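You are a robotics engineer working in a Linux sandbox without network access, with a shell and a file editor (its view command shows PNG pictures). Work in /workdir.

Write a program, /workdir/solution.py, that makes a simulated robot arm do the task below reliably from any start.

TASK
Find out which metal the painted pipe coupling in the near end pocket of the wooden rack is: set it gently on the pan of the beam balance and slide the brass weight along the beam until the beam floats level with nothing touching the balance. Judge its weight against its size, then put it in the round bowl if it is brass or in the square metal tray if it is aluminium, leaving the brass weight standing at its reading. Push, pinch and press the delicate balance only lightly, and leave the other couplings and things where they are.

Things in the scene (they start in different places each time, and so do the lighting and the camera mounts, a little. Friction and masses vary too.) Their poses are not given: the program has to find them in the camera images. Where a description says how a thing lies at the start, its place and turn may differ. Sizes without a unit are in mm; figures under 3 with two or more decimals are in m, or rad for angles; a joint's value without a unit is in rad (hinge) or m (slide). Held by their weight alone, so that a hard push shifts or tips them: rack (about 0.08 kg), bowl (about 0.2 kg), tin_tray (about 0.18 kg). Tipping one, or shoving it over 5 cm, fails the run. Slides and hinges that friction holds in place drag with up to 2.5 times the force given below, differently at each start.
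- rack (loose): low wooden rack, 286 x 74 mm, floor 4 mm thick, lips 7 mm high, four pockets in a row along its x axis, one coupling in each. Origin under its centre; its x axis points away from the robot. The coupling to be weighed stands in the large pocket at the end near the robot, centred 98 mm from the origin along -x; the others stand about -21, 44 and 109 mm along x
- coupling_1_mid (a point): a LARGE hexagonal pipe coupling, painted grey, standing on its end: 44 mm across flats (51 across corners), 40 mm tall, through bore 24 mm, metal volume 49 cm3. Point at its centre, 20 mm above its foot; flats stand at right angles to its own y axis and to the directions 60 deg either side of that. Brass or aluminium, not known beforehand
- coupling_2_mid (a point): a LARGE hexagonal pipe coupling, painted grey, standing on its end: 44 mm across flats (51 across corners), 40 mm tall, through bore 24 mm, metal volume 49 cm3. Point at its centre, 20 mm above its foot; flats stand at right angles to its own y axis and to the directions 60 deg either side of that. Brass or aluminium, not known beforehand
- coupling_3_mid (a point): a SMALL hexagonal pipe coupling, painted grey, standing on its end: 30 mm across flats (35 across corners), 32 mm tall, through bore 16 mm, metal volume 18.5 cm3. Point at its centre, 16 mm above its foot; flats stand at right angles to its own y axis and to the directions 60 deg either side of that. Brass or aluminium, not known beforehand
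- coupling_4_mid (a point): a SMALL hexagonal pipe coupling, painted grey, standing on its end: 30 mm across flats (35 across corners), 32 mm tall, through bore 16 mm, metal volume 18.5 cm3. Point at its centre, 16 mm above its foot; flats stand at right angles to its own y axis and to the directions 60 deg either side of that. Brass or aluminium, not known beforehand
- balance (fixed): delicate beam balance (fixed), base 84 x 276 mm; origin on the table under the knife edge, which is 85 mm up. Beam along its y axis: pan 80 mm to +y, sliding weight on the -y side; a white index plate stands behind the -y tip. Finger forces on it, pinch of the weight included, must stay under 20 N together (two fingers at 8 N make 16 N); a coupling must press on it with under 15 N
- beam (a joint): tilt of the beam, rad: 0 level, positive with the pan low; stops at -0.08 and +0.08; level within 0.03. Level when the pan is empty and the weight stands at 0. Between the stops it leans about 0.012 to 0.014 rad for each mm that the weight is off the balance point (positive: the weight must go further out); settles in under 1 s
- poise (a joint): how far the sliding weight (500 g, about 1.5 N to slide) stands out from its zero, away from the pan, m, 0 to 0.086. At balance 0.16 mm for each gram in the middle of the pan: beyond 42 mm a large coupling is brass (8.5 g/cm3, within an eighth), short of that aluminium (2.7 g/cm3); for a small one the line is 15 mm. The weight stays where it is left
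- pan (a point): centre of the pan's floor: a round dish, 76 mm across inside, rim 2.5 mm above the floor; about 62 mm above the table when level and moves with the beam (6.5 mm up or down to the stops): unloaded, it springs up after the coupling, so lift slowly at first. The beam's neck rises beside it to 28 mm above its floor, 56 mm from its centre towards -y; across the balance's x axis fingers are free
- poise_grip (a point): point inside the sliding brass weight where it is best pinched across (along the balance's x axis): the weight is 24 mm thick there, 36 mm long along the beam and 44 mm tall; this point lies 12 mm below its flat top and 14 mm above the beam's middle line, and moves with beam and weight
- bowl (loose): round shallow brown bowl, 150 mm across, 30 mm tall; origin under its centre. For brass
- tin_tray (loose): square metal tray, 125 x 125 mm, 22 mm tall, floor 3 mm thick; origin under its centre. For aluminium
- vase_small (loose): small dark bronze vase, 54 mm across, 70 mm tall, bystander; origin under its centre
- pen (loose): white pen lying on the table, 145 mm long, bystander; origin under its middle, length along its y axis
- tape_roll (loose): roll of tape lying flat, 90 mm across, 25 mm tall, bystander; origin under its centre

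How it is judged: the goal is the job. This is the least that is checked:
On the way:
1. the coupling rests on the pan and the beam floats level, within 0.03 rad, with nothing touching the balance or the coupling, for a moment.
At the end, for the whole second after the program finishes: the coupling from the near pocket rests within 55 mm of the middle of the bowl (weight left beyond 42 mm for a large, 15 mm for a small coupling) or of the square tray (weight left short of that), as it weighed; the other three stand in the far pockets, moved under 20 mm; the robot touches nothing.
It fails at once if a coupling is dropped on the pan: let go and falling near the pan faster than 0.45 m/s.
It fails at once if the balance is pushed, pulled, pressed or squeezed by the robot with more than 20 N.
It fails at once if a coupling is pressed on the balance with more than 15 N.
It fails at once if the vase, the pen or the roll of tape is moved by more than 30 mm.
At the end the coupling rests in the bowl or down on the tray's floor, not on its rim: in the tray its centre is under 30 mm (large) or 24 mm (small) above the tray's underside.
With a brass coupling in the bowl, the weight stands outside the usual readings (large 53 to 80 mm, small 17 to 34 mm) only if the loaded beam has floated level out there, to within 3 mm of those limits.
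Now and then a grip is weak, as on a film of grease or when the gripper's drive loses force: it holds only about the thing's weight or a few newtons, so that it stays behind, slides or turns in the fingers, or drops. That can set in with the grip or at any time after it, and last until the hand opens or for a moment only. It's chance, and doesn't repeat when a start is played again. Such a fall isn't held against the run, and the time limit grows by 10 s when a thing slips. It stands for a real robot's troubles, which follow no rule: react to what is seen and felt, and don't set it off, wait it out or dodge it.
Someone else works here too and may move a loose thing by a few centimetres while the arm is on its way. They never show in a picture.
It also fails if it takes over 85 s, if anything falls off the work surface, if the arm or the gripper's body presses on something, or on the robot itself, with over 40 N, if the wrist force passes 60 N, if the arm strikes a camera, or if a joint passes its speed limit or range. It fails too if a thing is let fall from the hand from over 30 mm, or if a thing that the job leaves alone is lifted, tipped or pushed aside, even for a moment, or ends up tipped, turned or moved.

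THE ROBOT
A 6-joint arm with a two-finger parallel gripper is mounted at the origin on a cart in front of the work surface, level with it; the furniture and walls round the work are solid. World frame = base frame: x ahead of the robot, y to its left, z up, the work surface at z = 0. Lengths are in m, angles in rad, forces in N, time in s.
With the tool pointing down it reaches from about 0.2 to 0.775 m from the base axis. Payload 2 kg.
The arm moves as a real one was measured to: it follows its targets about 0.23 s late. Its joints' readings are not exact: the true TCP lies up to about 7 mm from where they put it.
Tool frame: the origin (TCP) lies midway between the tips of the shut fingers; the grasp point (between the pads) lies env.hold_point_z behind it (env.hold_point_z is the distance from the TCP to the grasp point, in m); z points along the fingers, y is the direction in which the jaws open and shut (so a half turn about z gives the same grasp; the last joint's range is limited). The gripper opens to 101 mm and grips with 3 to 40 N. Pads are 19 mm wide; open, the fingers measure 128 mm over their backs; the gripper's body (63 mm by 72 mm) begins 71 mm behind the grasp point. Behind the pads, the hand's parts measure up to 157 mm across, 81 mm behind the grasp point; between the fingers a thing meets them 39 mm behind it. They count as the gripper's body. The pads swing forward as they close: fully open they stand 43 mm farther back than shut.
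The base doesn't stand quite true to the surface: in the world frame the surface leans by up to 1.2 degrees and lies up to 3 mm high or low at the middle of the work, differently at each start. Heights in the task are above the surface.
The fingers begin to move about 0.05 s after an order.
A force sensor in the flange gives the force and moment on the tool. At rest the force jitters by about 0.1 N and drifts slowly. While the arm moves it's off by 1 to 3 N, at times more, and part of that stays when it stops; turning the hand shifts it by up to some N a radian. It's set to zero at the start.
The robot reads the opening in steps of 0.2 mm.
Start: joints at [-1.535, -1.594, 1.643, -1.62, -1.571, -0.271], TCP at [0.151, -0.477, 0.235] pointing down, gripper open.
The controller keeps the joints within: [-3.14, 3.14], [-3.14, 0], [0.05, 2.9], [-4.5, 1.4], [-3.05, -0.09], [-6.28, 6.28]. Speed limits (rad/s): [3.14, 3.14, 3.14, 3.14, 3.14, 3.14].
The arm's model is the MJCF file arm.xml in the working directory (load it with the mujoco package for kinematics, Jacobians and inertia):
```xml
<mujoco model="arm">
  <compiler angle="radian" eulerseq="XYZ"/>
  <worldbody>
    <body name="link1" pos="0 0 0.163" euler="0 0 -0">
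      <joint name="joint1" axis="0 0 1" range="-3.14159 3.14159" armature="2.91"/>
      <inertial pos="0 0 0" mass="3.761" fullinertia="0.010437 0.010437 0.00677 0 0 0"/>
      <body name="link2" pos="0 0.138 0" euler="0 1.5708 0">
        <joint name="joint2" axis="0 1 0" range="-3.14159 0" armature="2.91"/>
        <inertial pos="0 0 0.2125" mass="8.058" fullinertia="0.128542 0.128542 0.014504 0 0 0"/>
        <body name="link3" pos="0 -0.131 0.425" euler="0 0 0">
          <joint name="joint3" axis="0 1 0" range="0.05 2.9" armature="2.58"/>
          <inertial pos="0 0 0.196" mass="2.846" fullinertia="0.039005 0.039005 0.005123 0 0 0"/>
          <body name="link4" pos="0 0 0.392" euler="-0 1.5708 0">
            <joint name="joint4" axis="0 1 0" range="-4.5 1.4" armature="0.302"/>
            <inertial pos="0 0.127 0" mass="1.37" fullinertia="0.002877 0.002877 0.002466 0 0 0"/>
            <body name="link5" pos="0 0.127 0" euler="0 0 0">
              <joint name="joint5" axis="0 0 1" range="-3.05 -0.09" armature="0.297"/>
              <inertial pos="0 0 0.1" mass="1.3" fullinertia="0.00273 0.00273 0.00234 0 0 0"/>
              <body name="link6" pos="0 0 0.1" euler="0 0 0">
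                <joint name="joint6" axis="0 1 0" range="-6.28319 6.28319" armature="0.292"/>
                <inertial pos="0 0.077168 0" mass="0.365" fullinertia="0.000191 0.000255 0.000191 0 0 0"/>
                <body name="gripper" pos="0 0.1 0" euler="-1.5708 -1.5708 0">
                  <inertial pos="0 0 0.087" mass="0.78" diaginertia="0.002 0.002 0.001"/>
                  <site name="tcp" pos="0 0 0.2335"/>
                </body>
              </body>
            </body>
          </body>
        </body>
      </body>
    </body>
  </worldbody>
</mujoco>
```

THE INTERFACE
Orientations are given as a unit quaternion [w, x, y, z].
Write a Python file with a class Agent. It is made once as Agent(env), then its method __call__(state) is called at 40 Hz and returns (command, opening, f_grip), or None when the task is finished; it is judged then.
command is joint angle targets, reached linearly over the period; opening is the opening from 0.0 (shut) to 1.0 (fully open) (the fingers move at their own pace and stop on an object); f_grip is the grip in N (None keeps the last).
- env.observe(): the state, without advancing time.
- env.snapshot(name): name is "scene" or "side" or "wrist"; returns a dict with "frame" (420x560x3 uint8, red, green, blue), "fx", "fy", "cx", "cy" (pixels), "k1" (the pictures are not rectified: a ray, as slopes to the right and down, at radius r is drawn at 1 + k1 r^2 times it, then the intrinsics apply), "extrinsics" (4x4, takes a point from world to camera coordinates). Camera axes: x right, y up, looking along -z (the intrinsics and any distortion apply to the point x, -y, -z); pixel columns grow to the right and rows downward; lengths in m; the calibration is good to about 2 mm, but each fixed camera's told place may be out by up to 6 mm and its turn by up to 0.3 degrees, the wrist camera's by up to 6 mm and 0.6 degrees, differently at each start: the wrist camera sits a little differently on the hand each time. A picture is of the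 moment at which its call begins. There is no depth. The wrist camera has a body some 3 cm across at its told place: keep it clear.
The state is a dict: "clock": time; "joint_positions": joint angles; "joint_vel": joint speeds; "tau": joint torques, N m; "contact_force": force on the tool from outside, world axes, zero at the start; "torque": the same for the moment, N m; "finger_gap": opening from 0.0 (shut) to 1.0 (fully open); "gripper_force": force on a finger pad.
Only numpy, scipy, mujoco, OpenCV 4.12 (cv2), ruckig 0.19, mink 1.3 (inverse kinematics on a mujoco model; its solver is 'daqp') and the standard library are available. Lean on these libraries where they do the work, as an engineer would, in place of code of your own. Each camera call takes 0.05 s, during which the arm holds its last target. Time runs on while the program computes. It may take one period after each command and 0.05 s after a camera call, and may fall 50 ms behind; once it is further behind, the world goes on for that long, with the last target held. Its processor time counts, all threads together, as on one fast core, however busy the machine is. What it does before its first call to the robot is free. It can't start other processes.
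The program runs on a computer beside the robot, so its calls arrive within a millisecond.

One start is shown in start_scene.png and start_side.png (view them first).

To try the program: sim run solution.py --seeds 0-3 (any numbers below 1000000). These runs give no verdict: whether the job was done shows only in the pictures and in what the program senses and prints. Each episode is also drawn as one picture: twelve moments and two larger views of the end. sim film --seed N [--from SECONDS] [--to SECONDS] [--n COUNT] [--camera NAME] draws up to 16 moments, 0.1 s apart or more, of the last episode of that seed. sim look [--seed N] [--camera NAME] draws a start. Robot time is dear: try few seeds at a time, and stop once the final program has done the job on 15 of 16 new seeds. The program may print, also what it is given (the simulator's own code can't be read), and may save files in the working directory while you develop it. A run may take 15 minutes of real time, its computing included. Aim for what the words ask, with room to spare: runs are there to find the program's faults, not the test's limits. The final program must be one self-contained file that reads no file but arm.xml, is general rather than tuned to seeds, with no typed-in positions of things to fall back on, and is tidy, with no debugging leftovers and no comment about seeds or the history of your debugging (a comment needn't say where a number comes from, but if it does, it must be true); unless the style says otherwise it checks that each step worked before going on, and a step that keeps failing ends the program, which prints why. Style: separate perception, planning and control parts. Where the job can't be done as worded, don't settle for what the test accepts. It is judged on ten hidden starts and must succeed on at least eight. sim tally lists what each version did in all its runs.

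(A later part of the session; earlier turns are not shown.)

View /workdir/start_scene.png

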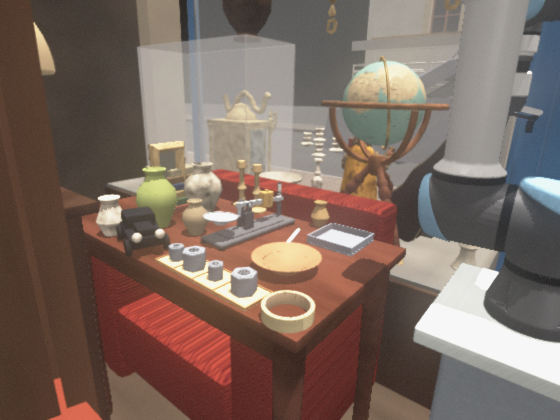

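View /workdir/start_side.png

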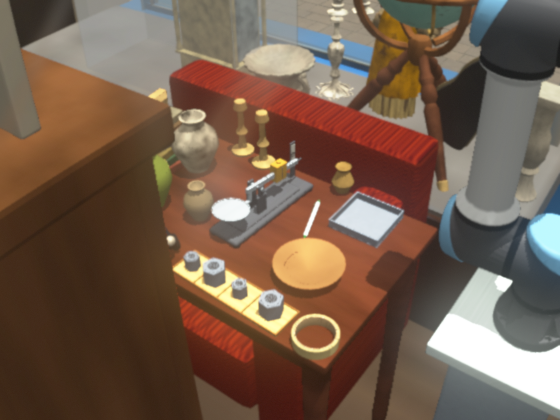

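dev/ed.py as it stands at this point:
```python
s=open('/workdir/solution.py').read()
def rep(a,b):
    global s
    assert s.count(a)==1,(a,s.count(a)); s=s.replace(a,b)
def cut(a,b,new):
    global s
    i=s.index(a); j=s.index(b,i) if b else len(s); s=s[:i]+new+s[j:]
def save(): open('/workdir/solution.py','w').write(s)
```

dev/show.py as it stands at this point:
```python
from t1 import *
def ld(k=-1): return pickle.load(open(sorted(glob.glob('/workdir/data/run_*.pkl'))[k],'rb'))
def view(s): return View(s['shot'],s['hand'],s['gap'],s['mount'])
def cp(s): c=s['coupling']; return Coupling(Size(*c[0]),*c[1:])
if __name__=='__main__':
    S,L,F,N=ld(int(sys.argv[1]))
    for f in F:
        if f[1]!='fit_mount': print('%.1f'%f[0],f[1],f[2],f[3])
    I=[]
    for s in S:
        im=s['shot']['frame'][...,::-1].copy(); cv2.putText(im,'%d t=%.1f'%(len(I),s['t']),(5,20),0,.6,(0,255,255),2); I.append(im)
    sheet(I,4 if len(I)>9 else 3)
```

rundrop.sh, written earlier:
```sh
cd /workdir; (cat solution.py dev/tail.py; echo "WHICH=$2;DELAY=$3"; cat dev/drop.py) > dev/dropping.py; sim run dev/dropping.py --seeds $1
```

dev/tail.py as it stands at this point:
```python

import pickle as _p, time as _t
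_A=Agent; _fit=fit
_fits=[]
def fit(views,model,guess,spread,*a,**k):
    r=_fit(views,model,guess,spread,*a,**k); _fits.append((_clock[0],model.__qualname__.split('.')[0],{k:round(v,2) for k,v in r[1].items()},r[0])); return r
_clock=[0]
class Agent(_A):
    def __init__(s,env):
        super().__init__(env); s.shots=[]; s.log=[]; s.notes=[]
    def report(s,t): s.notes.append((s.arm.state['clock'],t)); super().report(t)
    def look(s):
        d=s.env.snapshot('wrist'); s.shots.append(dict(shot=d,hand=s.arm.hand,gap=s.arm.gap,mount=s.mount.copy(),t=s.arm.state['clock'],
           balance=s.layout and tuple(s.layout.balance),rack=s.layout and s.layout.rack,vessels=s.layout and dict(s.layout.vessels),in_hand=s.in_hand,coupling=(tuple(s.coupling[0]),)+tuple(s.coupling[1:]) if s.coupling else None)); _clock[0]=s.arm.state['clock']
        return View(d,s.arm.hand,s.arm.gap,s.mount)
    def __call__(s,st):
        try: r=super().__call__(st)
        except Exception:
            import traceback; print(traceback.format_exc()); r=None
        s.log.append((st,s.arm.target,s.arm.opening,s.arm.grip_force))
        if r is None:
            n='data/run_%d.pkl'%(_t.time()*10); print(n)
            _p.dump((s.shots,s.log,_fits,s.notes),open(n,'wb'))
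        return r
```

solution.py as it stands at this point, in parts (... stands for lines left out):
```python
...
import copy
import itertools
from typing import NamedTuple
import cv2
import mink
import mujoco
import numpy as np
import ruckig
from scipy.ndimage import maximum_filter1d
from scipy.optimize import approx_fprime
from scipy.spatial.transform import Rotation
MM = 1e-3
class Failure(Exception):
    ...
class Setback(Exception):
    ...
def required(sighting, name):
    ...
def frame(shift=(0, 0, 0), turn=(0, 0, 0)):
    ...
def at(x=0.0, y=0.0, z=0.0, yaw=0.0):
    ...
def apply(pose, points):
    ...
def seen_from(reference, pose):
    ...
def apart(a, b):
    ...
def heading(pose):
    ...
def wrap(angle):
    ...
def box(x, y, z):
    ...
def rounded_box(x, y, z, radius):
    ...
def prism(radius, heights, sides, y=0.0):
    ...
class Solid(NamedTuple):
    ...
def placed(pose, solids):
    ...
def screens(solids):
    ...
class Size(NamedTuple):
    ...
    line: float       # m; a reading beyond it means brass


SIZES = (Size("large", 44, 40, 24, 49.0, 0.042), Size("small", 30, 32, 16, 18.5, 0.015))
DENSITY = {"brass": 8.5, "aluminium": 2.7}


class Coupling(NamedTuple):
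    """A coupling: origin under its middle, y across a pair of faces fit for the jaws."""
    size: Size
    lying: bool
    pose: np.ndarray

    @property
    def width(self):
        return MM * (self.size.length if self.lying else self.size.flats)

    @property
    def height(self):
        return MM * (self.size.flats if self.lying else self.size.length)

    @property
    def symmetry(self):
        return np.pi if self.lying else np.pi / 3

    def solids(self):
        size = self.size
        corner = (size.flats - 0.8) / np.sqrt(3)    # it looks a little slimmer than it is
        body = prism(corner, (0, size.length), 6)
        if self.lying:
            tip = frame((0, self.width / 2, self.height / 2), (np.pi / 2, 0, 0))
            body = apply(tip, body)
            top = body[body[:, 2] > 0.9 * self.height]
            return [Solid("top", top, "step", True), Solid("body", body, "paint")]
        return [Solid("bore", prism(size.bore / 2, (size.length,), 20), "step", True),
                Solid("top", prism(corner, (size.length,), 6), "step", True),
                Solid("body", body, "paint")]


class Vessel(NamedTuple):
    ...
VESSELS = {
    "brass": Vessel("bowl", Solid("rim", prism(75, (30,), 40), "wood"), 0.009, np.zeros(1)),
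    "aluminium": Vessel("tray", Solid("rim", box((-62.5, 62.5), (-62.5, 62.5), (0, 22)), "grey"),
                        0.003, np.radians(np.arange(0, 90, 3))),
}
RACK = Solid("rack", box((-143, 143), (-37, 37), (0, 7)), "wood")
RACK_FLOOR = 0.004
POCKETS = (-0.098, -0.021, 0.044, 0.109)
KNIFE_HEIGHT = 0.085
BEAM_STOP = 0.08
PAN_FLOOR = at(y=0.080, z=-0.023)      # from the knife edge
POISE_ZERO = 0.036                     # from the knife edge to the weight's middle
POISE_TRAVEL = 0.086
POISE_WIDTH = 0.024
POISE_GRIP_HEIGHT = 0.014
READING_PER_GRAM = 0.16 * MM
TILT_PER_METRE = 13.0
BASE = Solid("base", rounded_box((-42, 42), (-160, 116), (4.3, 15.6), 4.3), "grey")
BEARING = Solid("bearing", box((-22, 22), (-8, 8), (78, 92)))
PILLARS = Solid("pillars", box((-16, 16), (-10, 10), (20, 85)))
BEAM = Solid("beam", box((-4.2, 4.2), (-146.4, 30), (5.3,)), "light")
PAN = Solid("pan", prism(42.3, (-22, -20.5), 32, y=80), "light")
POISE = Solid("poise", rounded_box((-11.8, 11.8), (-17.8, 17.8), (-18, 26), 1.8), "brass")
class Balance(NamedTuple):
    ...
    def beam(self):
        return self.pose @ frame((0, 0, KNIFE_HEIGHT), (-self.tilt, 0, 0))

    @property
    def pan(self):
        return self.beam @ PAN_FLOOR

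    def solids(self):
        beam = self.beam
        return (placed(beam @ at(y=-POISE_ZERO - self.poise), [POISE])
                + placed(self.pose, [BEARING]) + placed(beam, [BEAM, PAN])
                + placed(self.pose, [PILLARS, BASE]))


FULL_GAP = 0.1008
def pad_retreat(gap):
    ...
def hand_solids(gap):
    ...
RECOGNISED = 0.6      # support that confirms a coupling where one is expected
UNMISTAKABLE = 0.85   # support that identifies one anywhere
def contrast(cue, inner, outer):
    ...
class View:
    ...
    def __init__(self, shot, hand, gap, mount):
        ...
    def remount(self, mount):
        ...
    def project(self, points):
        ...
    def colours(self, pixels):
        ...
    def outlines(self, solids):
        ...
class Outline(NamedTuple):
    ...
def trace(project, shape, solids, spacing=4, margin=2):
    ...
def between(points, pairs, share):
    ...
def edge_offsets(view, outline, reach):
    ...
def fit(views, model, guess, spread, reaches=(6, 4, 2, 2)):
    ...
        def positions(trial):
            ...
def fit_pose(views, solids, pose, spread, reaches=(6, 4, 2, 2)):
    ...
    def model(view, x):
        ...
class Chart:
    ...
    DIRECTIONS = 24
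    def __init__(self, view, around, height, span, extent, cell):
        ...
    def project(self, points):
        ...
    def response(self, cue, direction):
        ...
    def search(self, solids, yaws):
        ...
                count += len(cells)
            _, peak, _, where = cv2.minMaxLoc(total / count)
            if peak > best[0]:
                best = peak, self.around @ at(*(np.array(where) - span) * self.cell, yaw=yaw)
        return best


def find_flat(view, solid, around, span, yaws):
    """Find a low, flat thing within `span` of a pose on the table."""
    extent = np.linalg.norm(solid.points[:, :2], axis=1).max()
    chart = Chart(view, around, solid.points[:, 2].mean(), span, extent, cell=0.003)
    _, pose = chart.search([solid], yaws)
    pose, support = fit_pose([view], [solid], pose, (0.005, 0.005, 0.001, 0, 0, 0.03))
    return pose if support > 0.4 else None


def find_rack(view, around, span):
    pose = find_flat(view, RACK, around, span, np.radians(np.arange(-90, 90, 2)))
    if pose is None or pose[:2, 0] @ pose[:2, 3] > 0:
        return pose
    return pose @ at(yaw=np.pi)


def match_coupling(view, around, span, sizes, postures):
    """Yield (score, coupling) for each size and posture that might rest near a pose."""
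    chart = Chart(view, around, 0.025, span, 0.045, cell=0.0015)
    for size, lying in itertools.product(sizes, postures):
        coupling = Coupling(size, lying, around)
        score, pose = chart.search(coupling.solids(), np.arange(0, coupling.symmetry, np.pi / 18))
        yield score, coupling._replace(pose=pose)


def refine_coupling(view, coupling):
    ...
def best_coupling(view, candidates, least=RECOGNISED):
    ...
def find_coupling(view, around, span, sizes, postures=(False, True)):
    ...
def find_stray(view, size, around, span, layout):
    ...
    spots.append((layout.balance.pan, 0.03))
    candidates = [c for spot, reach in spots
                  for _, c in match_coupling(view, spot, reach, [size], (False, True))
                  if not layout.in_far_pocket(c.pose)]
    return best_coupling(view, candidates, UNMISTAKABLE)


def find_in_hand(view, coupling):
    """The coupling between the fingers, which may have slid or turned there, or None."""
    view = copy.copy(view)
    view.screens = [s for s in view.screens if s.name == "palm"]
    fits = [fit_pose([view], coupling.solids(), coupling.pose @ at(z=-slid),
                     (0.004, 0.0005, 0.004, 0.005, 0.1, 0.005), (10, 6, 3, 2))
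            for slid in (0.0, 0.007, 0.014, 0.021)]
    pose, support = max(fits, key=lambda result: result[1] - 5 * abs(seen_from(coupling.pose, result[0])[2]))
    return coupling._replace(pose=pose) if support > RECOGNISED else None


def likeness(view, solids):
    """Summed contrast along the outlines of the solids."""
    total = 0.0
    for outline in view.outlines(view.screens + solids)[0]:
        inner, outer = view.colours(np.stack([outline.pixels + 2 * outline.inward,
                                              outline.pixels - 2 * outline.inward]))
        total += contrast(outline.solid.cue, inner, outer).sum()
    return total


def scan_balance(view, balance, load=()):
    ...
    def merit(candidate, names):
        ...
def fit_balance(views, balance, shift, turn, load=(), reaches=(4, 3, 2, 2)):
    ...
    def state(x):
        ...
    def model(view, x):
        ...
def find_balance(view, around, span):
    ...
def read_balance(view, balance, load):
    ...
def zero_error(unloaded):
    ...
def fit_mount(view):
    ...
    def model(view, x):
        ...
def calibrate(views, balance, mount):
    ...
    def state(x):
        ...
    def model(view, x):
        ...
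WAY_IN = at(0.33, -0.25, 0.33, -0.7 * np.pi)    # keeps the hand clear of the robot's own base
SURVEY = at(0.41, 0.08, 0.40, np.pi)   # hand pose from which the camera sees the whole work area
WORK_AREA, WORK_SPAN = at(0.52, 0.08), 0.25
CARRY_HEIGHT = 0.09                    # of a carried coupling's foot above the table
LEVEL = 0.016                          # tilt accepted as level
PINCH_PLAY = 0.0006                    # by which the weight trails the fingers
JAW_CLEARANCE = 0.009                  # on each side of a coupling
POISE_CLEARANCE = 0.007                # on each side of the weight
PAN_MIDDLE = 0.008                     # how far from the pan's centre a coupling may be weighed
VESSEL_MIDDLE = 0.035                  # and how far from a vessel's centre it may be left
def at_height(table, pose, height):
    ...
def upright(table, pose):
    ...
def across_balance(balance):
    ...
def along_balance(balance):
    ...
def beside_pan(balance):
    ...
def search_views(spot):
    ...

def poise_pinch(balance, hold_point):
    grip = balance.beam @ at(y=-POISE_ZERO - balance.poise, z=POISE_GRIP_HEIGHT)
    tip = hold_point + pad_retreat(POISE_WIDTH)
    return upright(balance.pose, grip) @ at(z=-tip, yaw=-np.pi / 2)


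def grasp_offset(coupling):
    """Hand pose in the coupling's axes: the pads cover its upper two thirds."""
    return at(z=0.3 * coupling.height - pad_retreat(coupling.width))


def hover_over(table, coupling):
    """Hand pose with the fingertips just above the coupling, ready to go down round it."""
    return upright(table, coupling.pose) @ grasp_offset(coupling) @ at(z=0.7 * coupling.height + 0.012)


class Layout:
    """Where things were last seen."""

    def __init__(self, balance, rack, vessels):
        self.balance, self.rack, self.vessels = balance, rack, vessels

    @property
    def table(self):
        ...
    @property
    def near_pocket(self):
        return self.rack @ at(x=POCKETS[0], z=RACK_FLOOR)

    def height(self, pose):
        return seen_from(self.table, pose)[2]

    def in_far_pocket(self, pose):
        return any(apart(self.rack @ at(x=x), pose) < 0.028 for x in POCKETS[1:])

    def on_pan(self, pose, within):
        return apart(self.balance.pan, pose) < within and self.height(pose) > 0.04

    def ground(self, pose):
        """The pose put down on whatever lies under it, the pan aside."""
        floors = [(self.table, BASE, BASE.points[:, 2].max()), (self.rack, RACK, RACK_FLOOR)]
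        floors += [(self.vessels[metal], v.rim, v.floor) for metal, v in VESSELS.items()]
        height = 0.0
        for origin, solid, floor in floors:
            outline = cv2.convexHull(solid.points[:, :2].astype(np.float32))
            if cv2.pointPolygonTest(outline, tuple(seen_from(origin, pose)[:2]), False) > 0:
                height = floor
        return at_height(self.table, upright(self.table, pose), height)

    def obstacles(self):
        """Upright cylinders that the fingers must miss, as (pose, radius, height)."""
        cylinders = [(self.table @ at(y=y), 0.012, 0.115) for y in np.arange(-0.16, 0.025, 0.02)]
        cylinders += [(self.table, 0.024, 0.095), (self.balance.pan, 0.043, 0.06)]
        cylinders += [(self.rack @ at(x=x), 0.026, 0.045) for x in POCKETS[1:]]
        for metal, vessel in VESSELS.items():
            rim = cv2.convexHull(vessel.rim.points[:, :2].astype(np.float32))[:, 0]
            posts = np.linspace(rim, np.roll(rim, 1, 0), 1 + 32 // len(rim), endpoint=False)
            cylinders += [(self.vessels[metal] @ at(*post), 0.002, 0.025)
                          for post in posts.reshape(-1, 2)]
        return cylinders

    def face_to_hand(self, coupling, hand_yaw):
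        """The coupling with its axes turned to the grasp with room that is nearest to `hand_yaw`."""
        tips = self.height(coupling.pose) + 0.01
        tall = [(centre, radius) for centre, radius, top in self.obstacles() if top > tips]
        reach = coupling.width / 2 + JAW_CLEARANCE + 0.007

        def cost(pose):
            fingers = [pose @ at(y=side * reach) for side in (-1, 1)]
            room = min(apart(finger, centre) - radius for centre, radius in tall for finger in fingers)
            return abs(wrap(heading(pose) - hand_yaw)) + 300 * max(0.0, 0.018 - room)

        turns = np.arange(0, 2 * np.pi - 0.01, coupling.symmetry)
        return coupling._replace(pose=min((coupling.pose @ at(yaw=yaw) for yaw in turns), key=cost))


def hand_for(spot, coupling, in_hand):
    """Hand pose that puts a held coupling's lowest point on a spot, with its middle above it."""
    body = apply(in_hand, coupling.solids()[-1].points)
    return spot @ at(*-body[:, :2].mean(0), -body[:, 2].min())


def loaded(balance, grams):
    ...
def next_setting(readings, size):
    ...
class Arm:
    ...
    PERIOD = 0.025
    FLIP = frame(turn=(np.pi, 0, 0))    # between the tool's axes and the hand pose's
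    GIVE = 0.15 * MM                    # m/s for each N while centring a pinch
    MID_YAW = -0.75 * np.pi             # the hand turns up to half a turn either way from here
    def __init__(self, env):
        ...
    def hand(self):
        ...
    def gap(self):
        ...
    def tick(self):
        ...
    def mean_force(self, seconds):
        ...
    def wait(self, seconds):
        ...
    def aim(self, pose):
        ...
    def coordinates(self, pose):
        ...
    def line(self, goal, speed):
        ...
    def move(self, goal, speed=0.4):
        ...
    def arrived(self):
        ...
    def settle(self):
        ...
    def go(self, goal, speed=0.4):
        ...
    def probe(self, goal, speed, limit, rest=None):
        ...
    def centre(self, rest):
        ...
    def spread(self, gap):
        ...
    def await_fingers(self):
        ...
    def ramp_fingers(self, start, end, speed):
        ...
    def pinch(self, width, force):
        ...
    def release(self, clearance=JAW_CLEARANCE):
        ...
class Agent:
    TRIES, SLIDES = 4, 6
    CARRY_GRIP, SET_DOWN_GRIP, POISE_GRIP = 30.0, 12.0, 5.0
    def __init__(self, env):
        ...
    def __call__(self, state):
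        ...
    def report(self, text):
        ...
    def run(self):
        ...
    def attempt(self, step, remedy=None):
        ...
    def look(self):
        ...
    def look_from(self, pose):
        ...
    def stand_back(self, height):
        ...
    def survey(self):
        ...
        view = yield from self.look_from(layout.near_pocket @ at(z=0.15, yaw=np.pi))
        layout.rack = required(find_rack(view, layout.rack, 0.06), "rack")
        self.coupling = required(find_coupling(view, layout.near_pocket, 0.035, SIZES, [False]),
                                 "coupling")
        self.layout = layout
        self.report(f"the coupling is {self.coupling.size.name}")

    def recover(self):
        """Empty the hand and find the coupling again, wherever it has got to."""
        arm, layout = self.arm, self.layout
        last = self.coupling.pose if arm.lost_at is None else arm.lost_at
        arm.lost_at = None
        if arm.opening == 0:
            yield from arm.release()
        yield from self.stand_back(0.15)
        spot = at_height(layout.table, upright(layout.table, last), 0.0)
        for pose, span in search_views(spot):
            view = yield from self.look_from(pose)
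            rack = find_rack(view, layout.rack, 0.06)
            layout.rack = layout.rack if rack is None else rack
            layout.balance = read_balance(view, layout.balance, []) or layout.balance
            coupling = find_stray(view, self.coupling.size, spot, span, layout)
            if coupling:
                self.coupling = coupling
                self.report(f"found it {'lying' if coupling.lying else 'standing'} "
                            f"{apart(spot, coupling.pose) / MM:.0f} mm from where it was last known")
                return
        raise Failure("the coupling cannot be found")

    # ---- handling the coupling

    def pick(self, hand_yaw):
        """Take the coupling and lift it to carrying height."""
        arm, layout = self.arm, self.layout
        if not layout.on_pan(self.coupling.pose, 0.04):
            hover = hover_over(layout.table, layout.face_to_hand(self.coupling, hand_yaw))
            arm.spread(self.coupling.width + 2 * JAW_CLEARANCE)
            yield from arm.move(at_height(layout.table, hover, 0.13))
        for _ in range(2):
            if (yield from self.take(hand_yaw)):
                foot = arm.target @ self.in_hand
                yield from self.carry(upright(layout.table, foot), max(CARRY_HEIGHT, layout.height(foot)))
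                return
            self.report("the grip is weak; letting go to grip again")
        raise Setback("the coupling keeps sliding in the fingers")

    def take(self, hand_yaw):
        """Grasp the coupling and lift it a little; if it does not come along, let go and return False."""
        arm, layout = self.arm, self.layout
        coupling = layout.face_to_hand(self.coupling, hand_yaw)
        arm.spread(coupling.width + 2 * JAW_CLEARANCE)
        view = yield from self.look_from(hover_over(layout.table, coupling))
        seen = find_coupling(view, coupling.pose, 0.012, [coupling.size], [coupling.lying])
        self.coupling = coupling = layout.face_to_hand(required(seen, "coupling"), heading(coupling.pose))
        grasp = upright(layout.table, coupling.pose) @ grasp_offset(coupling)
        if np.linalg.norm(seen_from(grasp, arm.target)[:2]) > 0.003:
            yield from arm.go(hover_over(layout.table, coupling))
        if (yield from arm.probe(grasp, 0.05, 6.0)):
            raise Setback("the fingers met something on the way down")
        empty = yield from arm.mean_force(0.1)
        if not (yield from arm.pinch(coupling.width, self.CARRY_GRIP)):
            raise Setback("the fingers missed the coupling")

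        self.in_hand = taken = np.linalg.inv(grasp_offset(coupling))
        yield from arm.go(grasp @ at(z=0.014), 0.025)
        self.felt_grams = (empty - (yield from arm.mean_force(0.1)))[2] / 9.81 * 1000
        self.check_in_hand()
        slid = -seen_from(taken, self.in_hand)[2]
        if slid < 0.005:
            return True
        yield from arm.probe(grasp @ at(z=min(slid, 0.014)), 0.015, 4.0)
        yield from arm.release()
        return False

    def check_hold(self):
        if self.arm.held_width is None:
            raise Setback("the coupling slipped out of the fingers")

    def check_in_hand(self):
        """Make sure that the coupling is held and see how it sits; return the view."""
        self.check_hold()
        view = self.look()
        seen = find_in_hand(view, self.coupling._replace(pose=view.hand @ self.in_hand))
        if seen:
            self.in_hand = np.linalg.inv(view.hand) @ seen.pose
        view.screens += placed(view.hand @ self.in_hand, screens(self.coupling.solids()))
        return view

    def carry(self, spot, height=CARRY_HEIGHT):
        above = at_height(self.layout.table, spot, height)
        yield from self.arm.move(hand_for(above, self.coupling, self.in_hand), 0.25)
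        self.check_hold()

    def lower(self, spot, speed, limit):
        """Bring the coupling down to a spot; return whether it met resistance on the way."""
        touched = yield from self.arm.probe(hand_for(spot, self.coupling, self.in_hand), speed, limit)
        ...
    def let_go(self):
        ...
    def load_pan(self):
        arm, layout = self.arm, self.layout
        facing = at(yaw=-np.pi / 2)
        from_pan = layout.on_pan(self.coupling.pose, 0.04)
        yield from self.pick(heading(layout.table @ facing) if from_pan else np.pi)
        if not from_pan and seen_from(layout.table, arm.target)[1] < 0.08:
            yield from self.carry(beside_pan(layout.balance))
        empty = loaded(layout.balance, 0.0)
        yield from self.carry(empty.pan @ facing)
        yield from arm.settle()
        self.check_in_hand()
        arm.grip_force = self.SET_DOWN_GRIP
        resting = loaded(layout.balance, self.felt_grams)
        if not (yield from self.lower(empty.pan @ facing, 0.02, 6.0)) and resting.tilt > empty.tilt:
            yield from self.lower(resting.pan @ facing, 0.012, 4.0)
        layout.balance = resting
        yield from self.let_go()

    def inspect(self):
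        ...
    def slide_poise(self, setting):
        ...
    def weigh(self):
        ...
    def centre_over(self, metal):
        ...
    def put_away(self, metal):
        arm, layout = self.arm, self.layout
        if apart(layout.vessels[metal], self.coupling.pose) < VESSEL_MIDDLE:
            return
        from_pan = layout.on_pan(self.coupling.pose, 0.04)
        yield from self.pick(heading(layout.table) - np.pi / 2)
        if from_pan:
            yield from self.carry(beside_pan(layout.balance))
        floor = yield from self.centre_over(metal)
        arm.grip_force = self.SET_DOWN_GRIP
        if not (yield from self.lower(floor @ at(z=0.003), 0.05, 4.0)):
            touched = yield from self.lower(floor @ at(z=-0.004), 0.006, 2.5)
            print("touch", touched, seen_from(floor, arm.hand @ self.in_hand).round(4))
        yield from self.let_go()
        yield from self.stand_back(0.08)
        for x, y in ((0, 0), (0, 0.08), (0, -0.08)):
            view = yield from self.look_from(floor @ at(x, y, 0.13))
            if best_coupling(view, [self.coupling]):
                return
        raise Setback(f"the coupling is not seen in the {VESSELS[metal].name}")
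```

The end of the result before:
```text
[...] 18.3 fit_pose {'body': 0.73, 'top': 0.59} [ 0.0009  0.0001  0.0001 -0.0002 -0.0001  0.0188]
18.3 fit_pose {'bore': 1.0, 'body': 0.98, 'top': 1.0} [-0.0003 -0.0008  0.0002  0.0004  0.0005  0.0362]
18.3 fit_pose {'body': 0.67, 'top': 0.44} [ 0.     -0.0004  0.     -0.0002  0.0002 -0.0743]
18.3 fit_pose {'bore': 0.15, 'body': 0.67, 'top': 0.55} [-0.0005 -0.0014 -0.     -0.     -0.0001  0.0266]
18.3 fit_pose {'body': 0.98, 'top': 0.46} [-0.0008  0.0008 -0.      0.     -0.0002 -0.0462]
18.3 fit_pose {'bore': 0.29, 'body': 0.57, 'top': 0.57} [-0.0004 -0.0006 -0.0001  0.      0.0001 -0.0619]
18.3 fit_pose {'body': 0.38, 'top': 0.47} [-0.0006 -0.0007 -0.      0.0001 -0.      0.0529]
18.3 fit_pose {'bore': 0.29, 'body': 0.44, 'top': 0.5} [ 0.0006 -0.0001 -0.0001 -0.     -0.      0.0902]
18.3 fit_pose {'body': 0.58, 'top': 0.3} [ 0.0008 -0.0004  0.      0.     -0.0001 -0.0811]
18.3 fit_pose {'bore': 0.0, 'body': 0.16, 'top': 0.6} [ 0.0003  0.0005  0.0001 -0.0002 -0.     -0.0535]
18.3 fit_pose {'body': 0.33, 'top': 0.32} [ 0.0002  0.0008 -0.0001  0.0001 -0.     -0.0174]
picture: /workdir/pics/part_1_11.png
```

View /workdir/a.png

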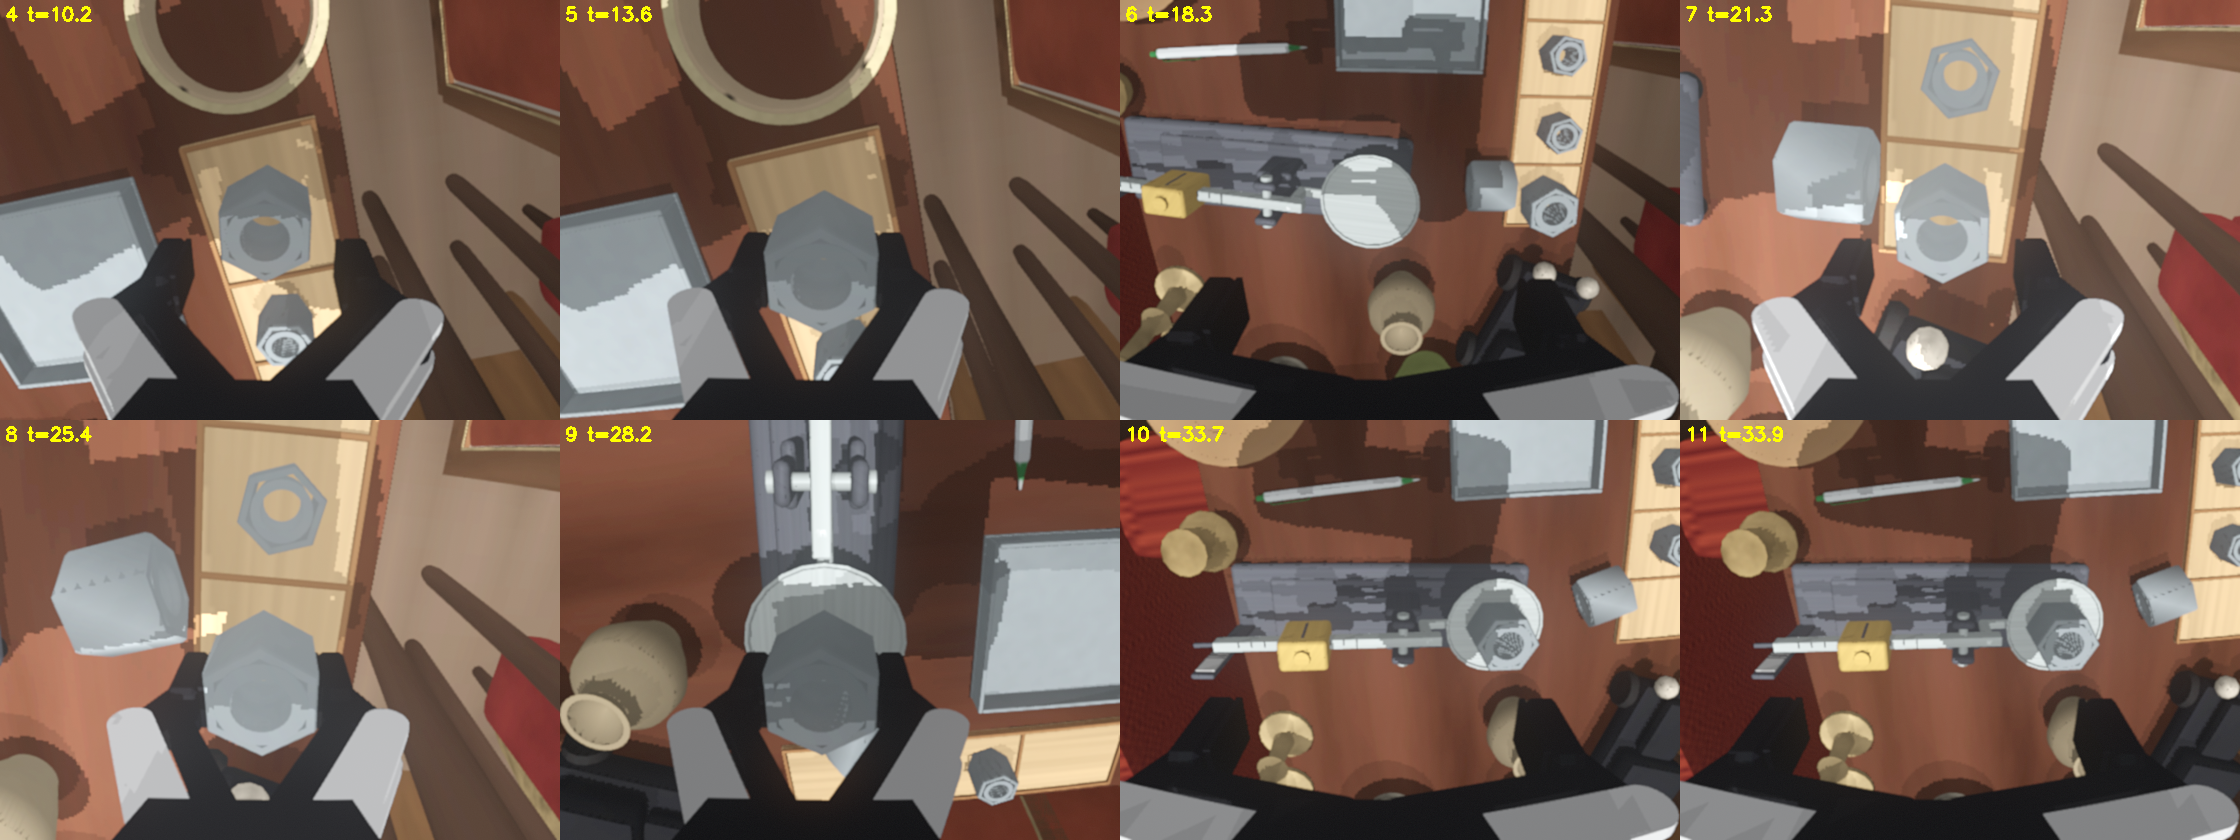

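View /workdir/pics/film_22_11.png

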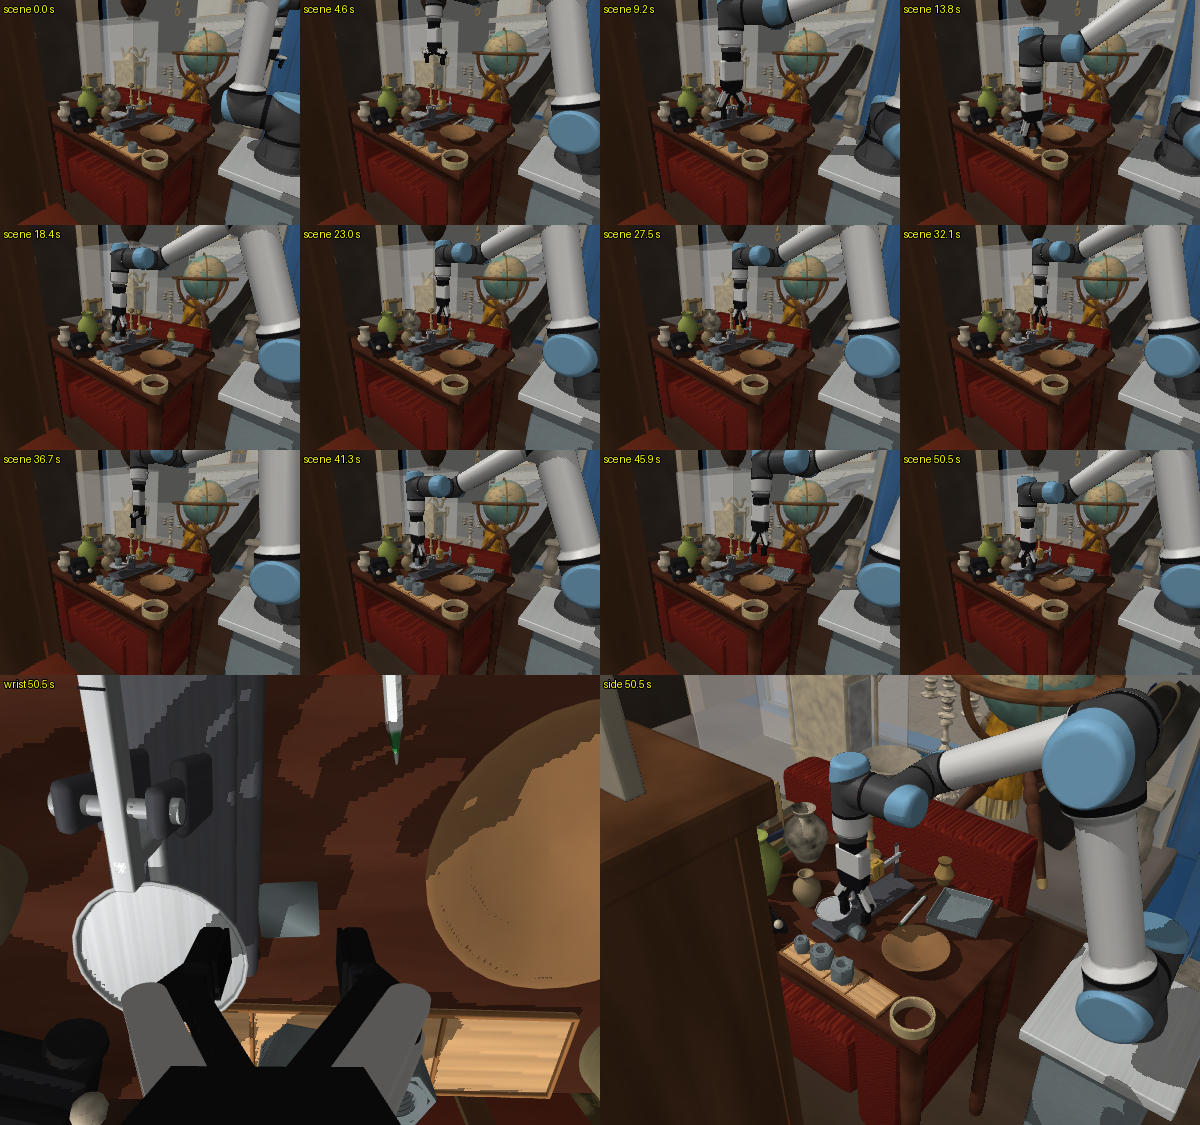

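```bash
cd /workdir/dev; python - <<'E'
from ed import *
cut('class Coupling','    def solids(self):\n        size','''class Coupling(NamedTuple):
    """Origin under its middle; y across a pair of flats, or along the bore if it lies."""
    size: Size
    lying: bool
    pose: np.ndarray

    @property
    def height(self):
        return MM * (self.size.flats if self.lying else self.size.length)

    @property
    def symmetry(self):
        return np.pi if self.lying else np.pi / 3

''')
rep('frame((0, self.width / 2, self.height / 2)','frame((0, MM * size.length / 2, self.height / 2)')
cut('def find_flat','def match_coupling','''def find_flat(view, solid, around, span, yaws, least=0.1):
    """A low, flat thing within `span` of a pose on the table, or None.

    `least` is the search score asked for; the more of the thing is hidden, the lower it scores.
    """
    extent = np.linalg.norm(solid.points[:, :2], axis=1).max()
    chart = Chart(view, around, solid.points[:, 2].mean(), span, extent, cell=0.003)
    score, pose = chart.search([solid], yaws)
    pose, support = fit_pose([view], [solid], pose, (0.005, 0.005, 0.001, 0, 0, 0.03))
    return pose if score > least and support > 0.4 else None


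def find_rack(view, around, span):
    pose = find_flat(view, RACK, around, span, np.radians(np.arange(-90, 90, 2)))
    if pose is None or pose[:2, 0] @ pose[:2, 3] > 0:
        return pose
    return pose @ at(yaw=np.pi)


''')
cut('def find_in_hand','def likeness','''def find_in_hand(view, coupling, in_hand):
    """The held coupling's pose in the hand's axes, allowing for it to slide or turn, or None."""
    view = copy.copy(view)
    view.screens = [s for s in view.screens if s.name == "palm"]
    solids = placed(in_hand, coupling.solids())
    fits = [fit_pose([view], solids, view.hand @ at(z=-slid),
                     (0.004, 0.0005, 0.004, 0.005, 0.1, 0.005), (10, 6, 3, 2))
            for slid in (0.0, 0.007, 0.014, 0.021)]
    # Of two fits that are about as good, the one that has slid less is the likelier.
    pose, support = max(fits, key=lambda f: f[1] - 5 * abs(seen_from(view.hand, f[0])[2]))
    return np.linalg.inv(view.hand) @ pose @ in_hand if support > RECOGNISED else None


''')
cut('def grasp_offset','class Layout','''class Grasp(NamedTuple):
    hand: np.ndarray     # pose, with the pads on the coupling's upper two thirds
    hover: np.ndarray    # pose, with the fingertips just above the coupling
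    width: float
    offset: float        # of the pads from the coupling's middle


def grasps(table, coupling):
    """Grasps from above: across flats, or, if it lies, across its ends or its corners."""
    size = coupling.size
    if coupling.lying:
        widths = [size.length, size.flats * 2 / np.sqrt(3)] * 2
    else:
        widths = [size.flats] * 6
    foot = upright(table, coupling.pose)
    for (turn, width), offset in itertools.product(enumerate(widths), (0.0, -0.007, 0.007)):
        depth = 0.3 * coupling.height - pad_retreat(MM * width)
        hand = foot @ at(yaw=2 * np.pi * turn / len(widths)) @ at(x=offset, z=depth)
        yield Grasp(hand, hand @ at(z=0.7 * coupling.height + 0.012), MM * width, offset)


def room_for(grasp, obstacles):
    """Least sideways distance from the hand, coming straight down, to the obstacles' top points."""
    local = abs((points := apply(np.linalg.inv(grasp.hand), obstacles))[:, :2])
    half, tip = grasp.width / 2 + JAW_CLEARANCE, pad_retreat(grasp.width)
    tiers = [(0.010, half + 0.014, tip - 0.001), (0.015, half + 0.023, tip + 0.027),
             (0.016, half + 0.035, tip + 0.040), (0.036, 0.070, 0.083)]
    return min(np.linalg.norm(np.maximum(local[points[:, 2] > z] - (x, y), 0), axis=1).min(initial=1.0)
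               for x, y, z in tiers)


def top_edge(points):
    """Points every few mm round the footprint of a solid, at the height of its top."""
    hull = cv2.convexHull(points[:, :2].astype(np.float32))[:, 0]
    edge = np.vstack([np.linspace(a, b, 2 + int(np.linalg.norm(b - a) / 0.004))
                      for a, b in zip(hull, np.roll(hull, 1, 0))])
    return np.c_[edge, np.full(len(edge), points[:, 2].max())]


''')
cut('    def in_far_pocket','    def on_pan','''    def in_far_pocket(self, pose):
        x, y, _ = seen_from(self.rack, pose)
        return POCKETS[1] - 0.035 < x < POCKETS[-1] + 0.035 and abs(y) < 0.03

''')
cut('    def obstacles','def hand_for','''    def obstacles(self):
        """Points along the top edges of the known things."""
        parts = [(self.table, BASE.points), (self.table, BEARING.points),
                 (self.table, box((-12, 20), (-162, -18), (120,))), (self.balance.beam, BEAM.points),
                 (self.balance.beam, PAN.points), (self.rack, RACK.points)]
        parts += [(self.rack @ at(x=x), prism(26, (45,), 12)) for x in POCKETS[1:]]
        parts += [(self.vessels[metal], vessel.rim.points) for metal, vessel in VESSELS.items()]
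        return np.vstack([apply(pose, top_edge(points)) for pose, points in parts])

    def best_grasp(self, coupling, hand_yaw):
        """The grasp that has room, is central, and turns the hand least from `hand_yaw`."""
        x, y, _ = seen_from(self.table, coupling.pose)
        obstacles = self.obstacles()

        def cost(grasp):
            return (abs(wrap(heading(grasp.hand) - hand_yaw)) + 150 * abs(grasp.offset)
                    + 1000 * max(0.0, 0.007 - room_for(grasp, obstacles)))

        grasp = min(grasps(self.table, coupling), key=cost)
        if room_for(grasp, obstacles) < 0.001 or (x > 0 and y < 0.04):
            raise Failure("the coupling lies where the hand cannot get at it")
        return grasp


''')
cut('    def recover','    def check_hold','''    def recover(self):
        """Empty the hand and find the coupling again, wherever it has got to."""
        arm, layout = self.arm, self.layout
        last = self.coupling.pose if arm.lost_at is None else arm.lost_at
        arm.lost_at = None
        if arm.opening == 0:
            yield from arm.release()
        yield from self.stand_back(0.15)
        spot = at_height(layout.table, upright(layout.table, last), 0.0)
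        for pose, span in search_views(spot):
            view = yield from self.look_from(pose)
            self.refresh_layout(view, with_rack=apart(layout.near_pocket, spot) < 0.04)
            coupling = find_stray(view, self.coupling.size, spot, span, layout)
            if coupling:
                self.coupling = coupling
                self.report(f"found it {'lying' if coupling.lying else 'standing'} "
                            f"{apart(spot, coupling.pose) / MM:.0f} mm from where it was last known")
                return
        raise Failure("the coupling cannot be found")

    def refresh_layout(self, view, with_rack):
        """Take over whatever a view shows well. Only its near end tells where the rack is."""
        layout = self.layout
        layout.balance = read_balance(view, layout.balance, []) or layout.balance
        for metal, vessel in VESSELS.items():
            seen = find_flat(view, vessel.rim, layout.vessels[metal], 0.05, vessel.yaws, least=0.5)
            if seen is not None:
                layout.vessels[metal] = seen
        if with_rack and (seen := find_rack(view, layout.rack, 0.06)) is not None:
            layout.rack = seen

    # ---- handling the coupling

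    def pick(self, hand_yaw):
        """Take the coupling and lift it to carrying height."""
        arm, layout = self.arm, self.layout
        grasp = layout.best_grasp(self.coupling, hand_yaw)
        arm.spread(grasp.width + 2 * JAW_CLEARANCE)
        speed = 0.05
        if not layout.on_pan(self.coupling.pose, 0.04):
            yield from arm.move(at_height(layout.table, grasp.hover, 0.13))
            if apart(layout.near_pocket, self.coupling.pose) > 0.03:
                # It has fallen among things that are not all known: feel the way down.
                speed = 0.025
                yield from arm.settle()
                if (yield from arm.probe(grasp.hover, 0.05, 5.0)):
                    raise Setback("the hand met something above the coupling")
        for _ in range(2):
            if (yield from self.take(grasp, speed)):
                foot = upright(layout.table, arm.target @ self.in_hand)
                yield from arm.move(arm.target @ at(z=max(0.0, CARRY_HEIGHT - layout.height(foot))), 0.25)
                self.check_hold()
                return
            self.report("the grip is weak; letting go to grip again")
        raise Setback("the coupling keeps sliding in the fingers")

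    def take(self, planned, speed):
        """Grasp the coupling and lift it a little; if it stays behind, let go and return False."""
        arm, coupling = self.arm, self.coupling
        view = yield from self.look_from(planned.hover)
        seen = find_coupling(view, coupling.pose, 0.012, [coupling.size], [coupling.lying])
        self.coupling = required(seen, "coupling")
        grasp = self.layout.best_grasp(seen, heading(planned.hand))
        if not np.allclose(grasp.hover, planned.hover, rtol=0, atol=0.003):
            arm.spread(grasp.width + 2 * JAW_CLEARANCE)
            yield from arm.go(grasp.hover, 0.1)
        if (yield from arm.probe(grasp.hand, speed, 5.0)):
            raise Setback("the fingers met something on the way down")
        empty = yield from arm.mean_force(0.1)
        if not (yield from arm.pinch(grasp.width, self.CARRY_GRIP)):
            raise Setback("the fingers missed the coupling")

        self.in_hand = taken = np.linalg.inv(grasp.hand) @ upright(self.layout.table, seen.pose)
        yield from arm.go(grasp.hand @ at(z=TRIAL_LIFT), 0.025)
        self.felt_grams = (empty - (yield from arm.mean_force(0.1)))[2] / 9.81 * 1000
        self.check_in_hand()
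        slid = taken[2, 3] - self.in_hand[2, 3]
        if slid < 0.005:
            return True
        yield from arm.probe(grasp.hand @ at(z=min(slid, TRIAL_LIFT)), 0.015, 4.0)
        yield from arm.release()
        return False

''')
rep('''        if not np.allclose(grasp.hover, planned.hover, rtol=0, atol=0.003):''','''        if apart(grasp.hand, planned.hand) > 0.003 or abs(wrap(heading(grasp.hand) - heading(planned.hand))) > 0.1:''')
rep('''        seen = find_in_hand(view, self.coupling._replace(pose=view.hand @ self.in_hand))
        if seen:
            self.in_hand = np.linalg.inv(view.hand) @ seen.pose
''','''        seen = find_in_hand(view, self.coupling, self.in_hand)
        if seen is not None:
            self.in_hand = seen
''')
rep('''LEVEL = ''','''TRIAL_LIFT = 0.014                     # slow, and enough to leave a pan that follows
LEVEL = ''')
rep('''        from_pan = layout.on_pan(self.coupling.pose, 0.04)
        yield from self.pick(heading(layout.table) - np.pi / 2)
        if from_pan:
''','''        yield from self.pick(heading(layout.table) - np.pi / 2)
        if seen_from(layout.table, arm.target)[0] > -0.04:
''')
rep('''        if not from_pan and seen_from(layout.table, arm.target)[1] < 0.08:''','''        if not from_pan and seen_from(layout.table, arm.target)[1] < 0.08:''')
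save()
t=open('tail.py').read()
t=t.replace("        if r is None:\n","        if r is None or (s.notes and 'found it' in s.notes[-1][1] and not s.notes.append((0,''))):\n")
open('tail.py','w').write(t)
E
cat > g7.py <<'E'
from show import *
import time
S,L,F,N=ld(-1); s=S[6]; lay=Layout(Balance(*s['balance']),s['rack'],s['vessels']); v=view(s)
t=time.time(); c=find_stray(v,SIZES[0],at_height(lay.table,upright(lay.table,v.hand),0),.14,lay); print(c,time.time()-t)
t=time.time(); g=lay.best_grasp(c,np.pi); print(g,room_for(g,lay.obstacles()),time.time()-t)
for k in range(-19,-1):
  S,L,F,N=ld(k); s=S[4]
  if 'in_hand' not in s: continue
  lay=Layout(Balance(*s['balance']),s['rack'],s['vessels']); g=lay.best_grasp(cp(s),np.pi); o=[round(heading(g.hand),2),g.offset,round(room_for(g,lay.obstacles()),3)]
  s=S[9]; lay=Layout(Balance(*s['balance']),s['rack'],s['vessels']); g=lay.best_grasp(cp(s),heading(lay.table)-np.pi/2); o+=[round(heading(g.hand)-heading(lay.table),2),g.offset,round(room_for(g,lay.obstacles()),3)]
  s=S[-2]; v=view(s); sc=[]
  for m,ve in VESSELS.items():
    for vv,sp in ((v,.07),(view(S[0]),.07)):
      vv.remount(s['mount']); ch=Chart(vv,s['vessels'][m],ve.rim.points[:,2].mean(),sp,.09,.003); sc.append(round(ch.search([ve.rim],ve.yaws)[0],2))
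  print(np.array(o),sc,N[-1][1][-5:])
E
python g7.py
```

```text
Coupling(size=Size(name='large', flats=44, length=40, bore=24, volume=49.0, line=0.042), lying=True, pose=array([[-0.9999,  0.0138,  0.0071,  0.6243],
       [-0.0138, -0.9999,  0.0035,  0.2049],
       [ 0.0071,  0.0034,  1.    ,  0.0019],
       [ 0.    ,  0.    ,  0.    ,  1.    ]])) 1.0376038551330566
Grasp(hand=array([[-0.0138, -0.9999,  0.0073,  0.6244],
       [ 0.9999, -0.0138,  0.0036,  0.2049],
       [-0.0035,  0.0073,  1.    ,  0.0069],
       [ 0.    ,  0.    ,  0.    ,  1.    ]]), hover=array([[-0.0138, -0.9999,  0.0073,  0.6247],
       [ 0.9999, -0.0138,  0.0036,  0.2051],
       [-0.0035,  0.0073,  1.    ,  0.0497],
       [ 0.    ,  0.    ,  0.    ,  1.    ]]), width=np.float64(0.05080682368868707), offset=0.0) 0.017946864339638338 0.007161140441894531
[-3.03   0.     0.038 -1.57   0.     0.041] [0.25, 0.8, 0.89, 0.9]  tray
[-3.02   0.     0.035 -1.53   0.     0.039] [0.11, 0.89, 0.63, 0.94]  tray
[-2.7    0.     0.029 -1.05   0.     0.017] [0.14, 0.85, 0.56, 0.94]  tray
[-2.9    0.     0.037 -1.57   0.     0.037] [0.51, 0.89, 0.11, 0.81]  bowl
[-3.12   0.     0.04  -1.57   0.     0.039] [0.06, 0.87, 0.55, 0.94]  tray
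[ 2.69   0.     0.025 -1.55   0.     0.04 ] [0.05, 0.88, 0.55, 0.91]  tray
[ 3.     0.     0.041 -1.58   0.     0.036] [0.56, 0.91, 0.03, 0.91]  bowl
[ 2.7    0.     0.026 -1.51   0.     0.039] [0.14, 0.92, 0.64, 0.91]  tray
[ 2.66   0.     0.031 -1.57   0.     0.039] [0.17, 0.81, 0.29, 0.8] level
[ 2.96   0.     0.03  -1.55   0.     0.035] [0.57, 0.9, 0.07, 0.92]  bowl
[ 2.91   0.     0.028 -1.57   0.     0.042] [0.03, 0.85, 0.54, 0.83]  tray
[-2.93   0.     0.036 -1.54   0.     0.041] [0.05, 0.87, 0.57, 0.93]  tray
[ 2.76   0.     0.037 -1.54   0.     0.04 ] [0.59, 0.88, 0.13, 0.92]  bowl
[ 2.66   0.     0.031 -1.56   0.     0.039] [0.05, 0.81, 0.53, 0.8]  tray
[-3.01   0.     0.033 -1.56   0.     0.035] [0.5, 0.86, 0.16, 0.81]  bowl
[-2.72   0.     0.023 -1.57   0.     0.042] [0.04, 0.83, 0.55, 0.87]  tray
```

```bash
cd /workdir; f(){ bash dev/rundrop.sh $@ | grep -vE "shift|felt|touch|drawn|1 run|printed"; }; f 13 1 0.7; f 11 3 0.3; f 14 1 0.3; f 6 2 0.2
```

```text
seed 13: stopped at 15.00 s: the program stopped with an error, or used up its computing time (15.0 s, 0.42 s of it while the program computed)
  peaks (forces smoothed over 0.04 s; joint_speed as a share of its limit): {'wrist_N': 4.07, 'joint_speed': 0.82}; upsets: ['bowl was moved 32 mm at 6.0 s']
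    Traceback (most recent call last):
      File "/workdir/dev/dropping.py", line 1307, in __call__
        if r and s.t0 and s.t0<st['clock']<s.t0+.3: return r[0],(s.coupling.width+.006)/FULL_GAP,r[2]
                                                                 ^^^^^^^^^^^^^^^^
    AttributeError: 'Coupling' object has no attribute 'width'
      8.5 s  the coupling is large
seed 11: stopped at 44.08 s: the program stopped with an error, or used up its computing time (44.08 s, 0.42 s of it while the program computed)
  peaks (forces smoothed over 0.04 s; joint_speed as a share of its limit): {'wrist_N': 3.94, 'joint_speed': 0.82}
    Traceback (most recent call last):
      File "/workdir/dev/dropping.py", line 1307, in __call__
        if r and s.t0 and s.t0<st['clock']<s.t0+.3: return r[0],(s.coupling.width+.006)/FULL_GAP,r[2]
                                                                 ^^^^^^^^^^^^^^^^
    AttributeError: 'Coupling' object has no attribute 'width'
      8.4 s  the coupling is small
     20.7 s  weight at 41.9 mm, beam at -0.080 rad
     29.6 s  weight at 25.4 mm, beam at -0.025 rad
     37.6 s  weight at 23.4 mm, beam at -0.002 rad
     37.6 s  level: 146 g, 7.9 g/cm3, so it is brass
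seed 14: stopped at 20.15 s: the program stopped with an error, or used up its computing time (20.15 s, 0.4 s of it while the program computed)
  peaks (forces smoothed over 0.04 s; joint_speed as a share of its limit): {'wrist_N': 5.32, 'joint_speed': 0.82}
    Traceback (most recent call last):
      File "/workdir/dev/dropping.py", line 1307, in __call__
        if r and s.t0 and s.t0<st['clock']<s.t0+.3: return r[0],(s.coupling.width+.006)/FULL_GAP,r[2]
                                                                 ^^^^^^^^^^^^^^^^
    AttributeError: 'Coupling' object has no attribute 'width'
      8.4 s  the coupling is large
     14.1 s  the grip is weak; letting go to grip again
seed 6: stopped at 43.99 s: the program stopped with an error, or used up its computing time (43.99 s, 0.42 s of it while the program computed)
  peaks (forces smoothed over 0.04 s; joint_speed as a share of its limit): {'wrist_N': 4.06, 'joint_speed': 0.82}
    Traceback (most recent call last):
      File "/workdir/dev/dropping.py", line 1307, in __call__
        if r and s.t0 and s.t0<st['clock']<s.t0+.3: return r[0],(s.coupling.width+.006)/FULL_GAP,r[2]
                                                                 ^^^^^^^^^^^^^^^^
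    AttributeError: 'Coupling' object has no attribute 'width'
      8.5 s  the coupling is small
     21.0 s  weight at 42.8 mm, beam at -0.078 rad
     29.6 s  weight at 25.8 mm, beam at -0.079 rad
     38.3 s  weight at 8.4 mm, beam at +0.005 rad
     38.3 s  level: 53 g, 2.8 g/cm3, so it is aluminium
```

```bash
cd /workdir; wc -l solution.py; grep -E "^(def|class) |^    def " solution.py | sort | uniq -d; sed -i 's/(s.coupling.width+.006)/(s.coupling.size.flats*MM+.006)/' dev/drop.py; f(){ bash dev/rundrop.sh $@ | grep -vE "shift|felt|touch|drawn|1 run|printed"; }; f 13 1 0.7; f 11 3 0.3
```

```text
1270 solution.py
    def __init__(self, env):
    def model(view, x):
    def project(self, points):
    def solids(self):
    def state(x):
seed 13: ran (40.52 s, 3.39 s of it while the program computed)
  peaks (forces smoothed over 0.04 s; joint_speed as a share of its limit): {'wrist_N': 15.63, 'joint_speed': 0.83}; upsets: ['bowl was moved 32 mm at 6.0 s']
      8.5 s  the coupling is large
     15.5 s  the coupling slipped out of the fingers; trying again
     18.3 s  found it lying 104 mm from where it was last known
    data/run_17992234847.pkl
     23.8 s  the fingers met something on the way down; trying again
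     25.9 s  found it lying 1 mm from where it was last known
    data/run_17992234947.pkl
     31.5 s  the fingers met something on the way down; trying again
     33.6 s  found it lying 1 mm from where it was last known
    data/run_17992235043.pkl
     39.2 s  giving up: the fingers met something on the way down, at the last of 4 tries
    data/run_17992235101.pkl
seed 11: ran (81.68 s, 4.23 s of it while the program computed)
  peaks (forces smoothed over 0.04 s; joint_speed as a share of its limit): {'wrist_N': 9.09, 'joint_speed': 0.82}
      8.4 s  the coupling is small
     20.7 s  weight at 42.0 mm, beam at -0.081 rad
     29.5 s  weight at 25.3 mm, beam at -0.024 rad
     37.5 s  weight at 23.3 mm, beam at -0.002 rad
     37.5 s  level: 146 g, 7.9 g/cm3, so it is brass
     44.6 s  the coupling slipped out of the fingers; trying again
     47.3 s  found it lying 118 mm from where it was last known
    data/run_17992235738.pkl
     52.0 s  the coupling is not seen; trying again
     54.0 s  found it lying 1 mm from where it was last known
    data/run_17992235822.pkl
     58.6 s  the coupling is not seen; trying again
     63.3 s  found it lying 0 mm from where it was last known
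    data/run_17992235966.pkl
     80.3 s  done: the coupling is in the bowl
    data/run_17992236274.pkl
```

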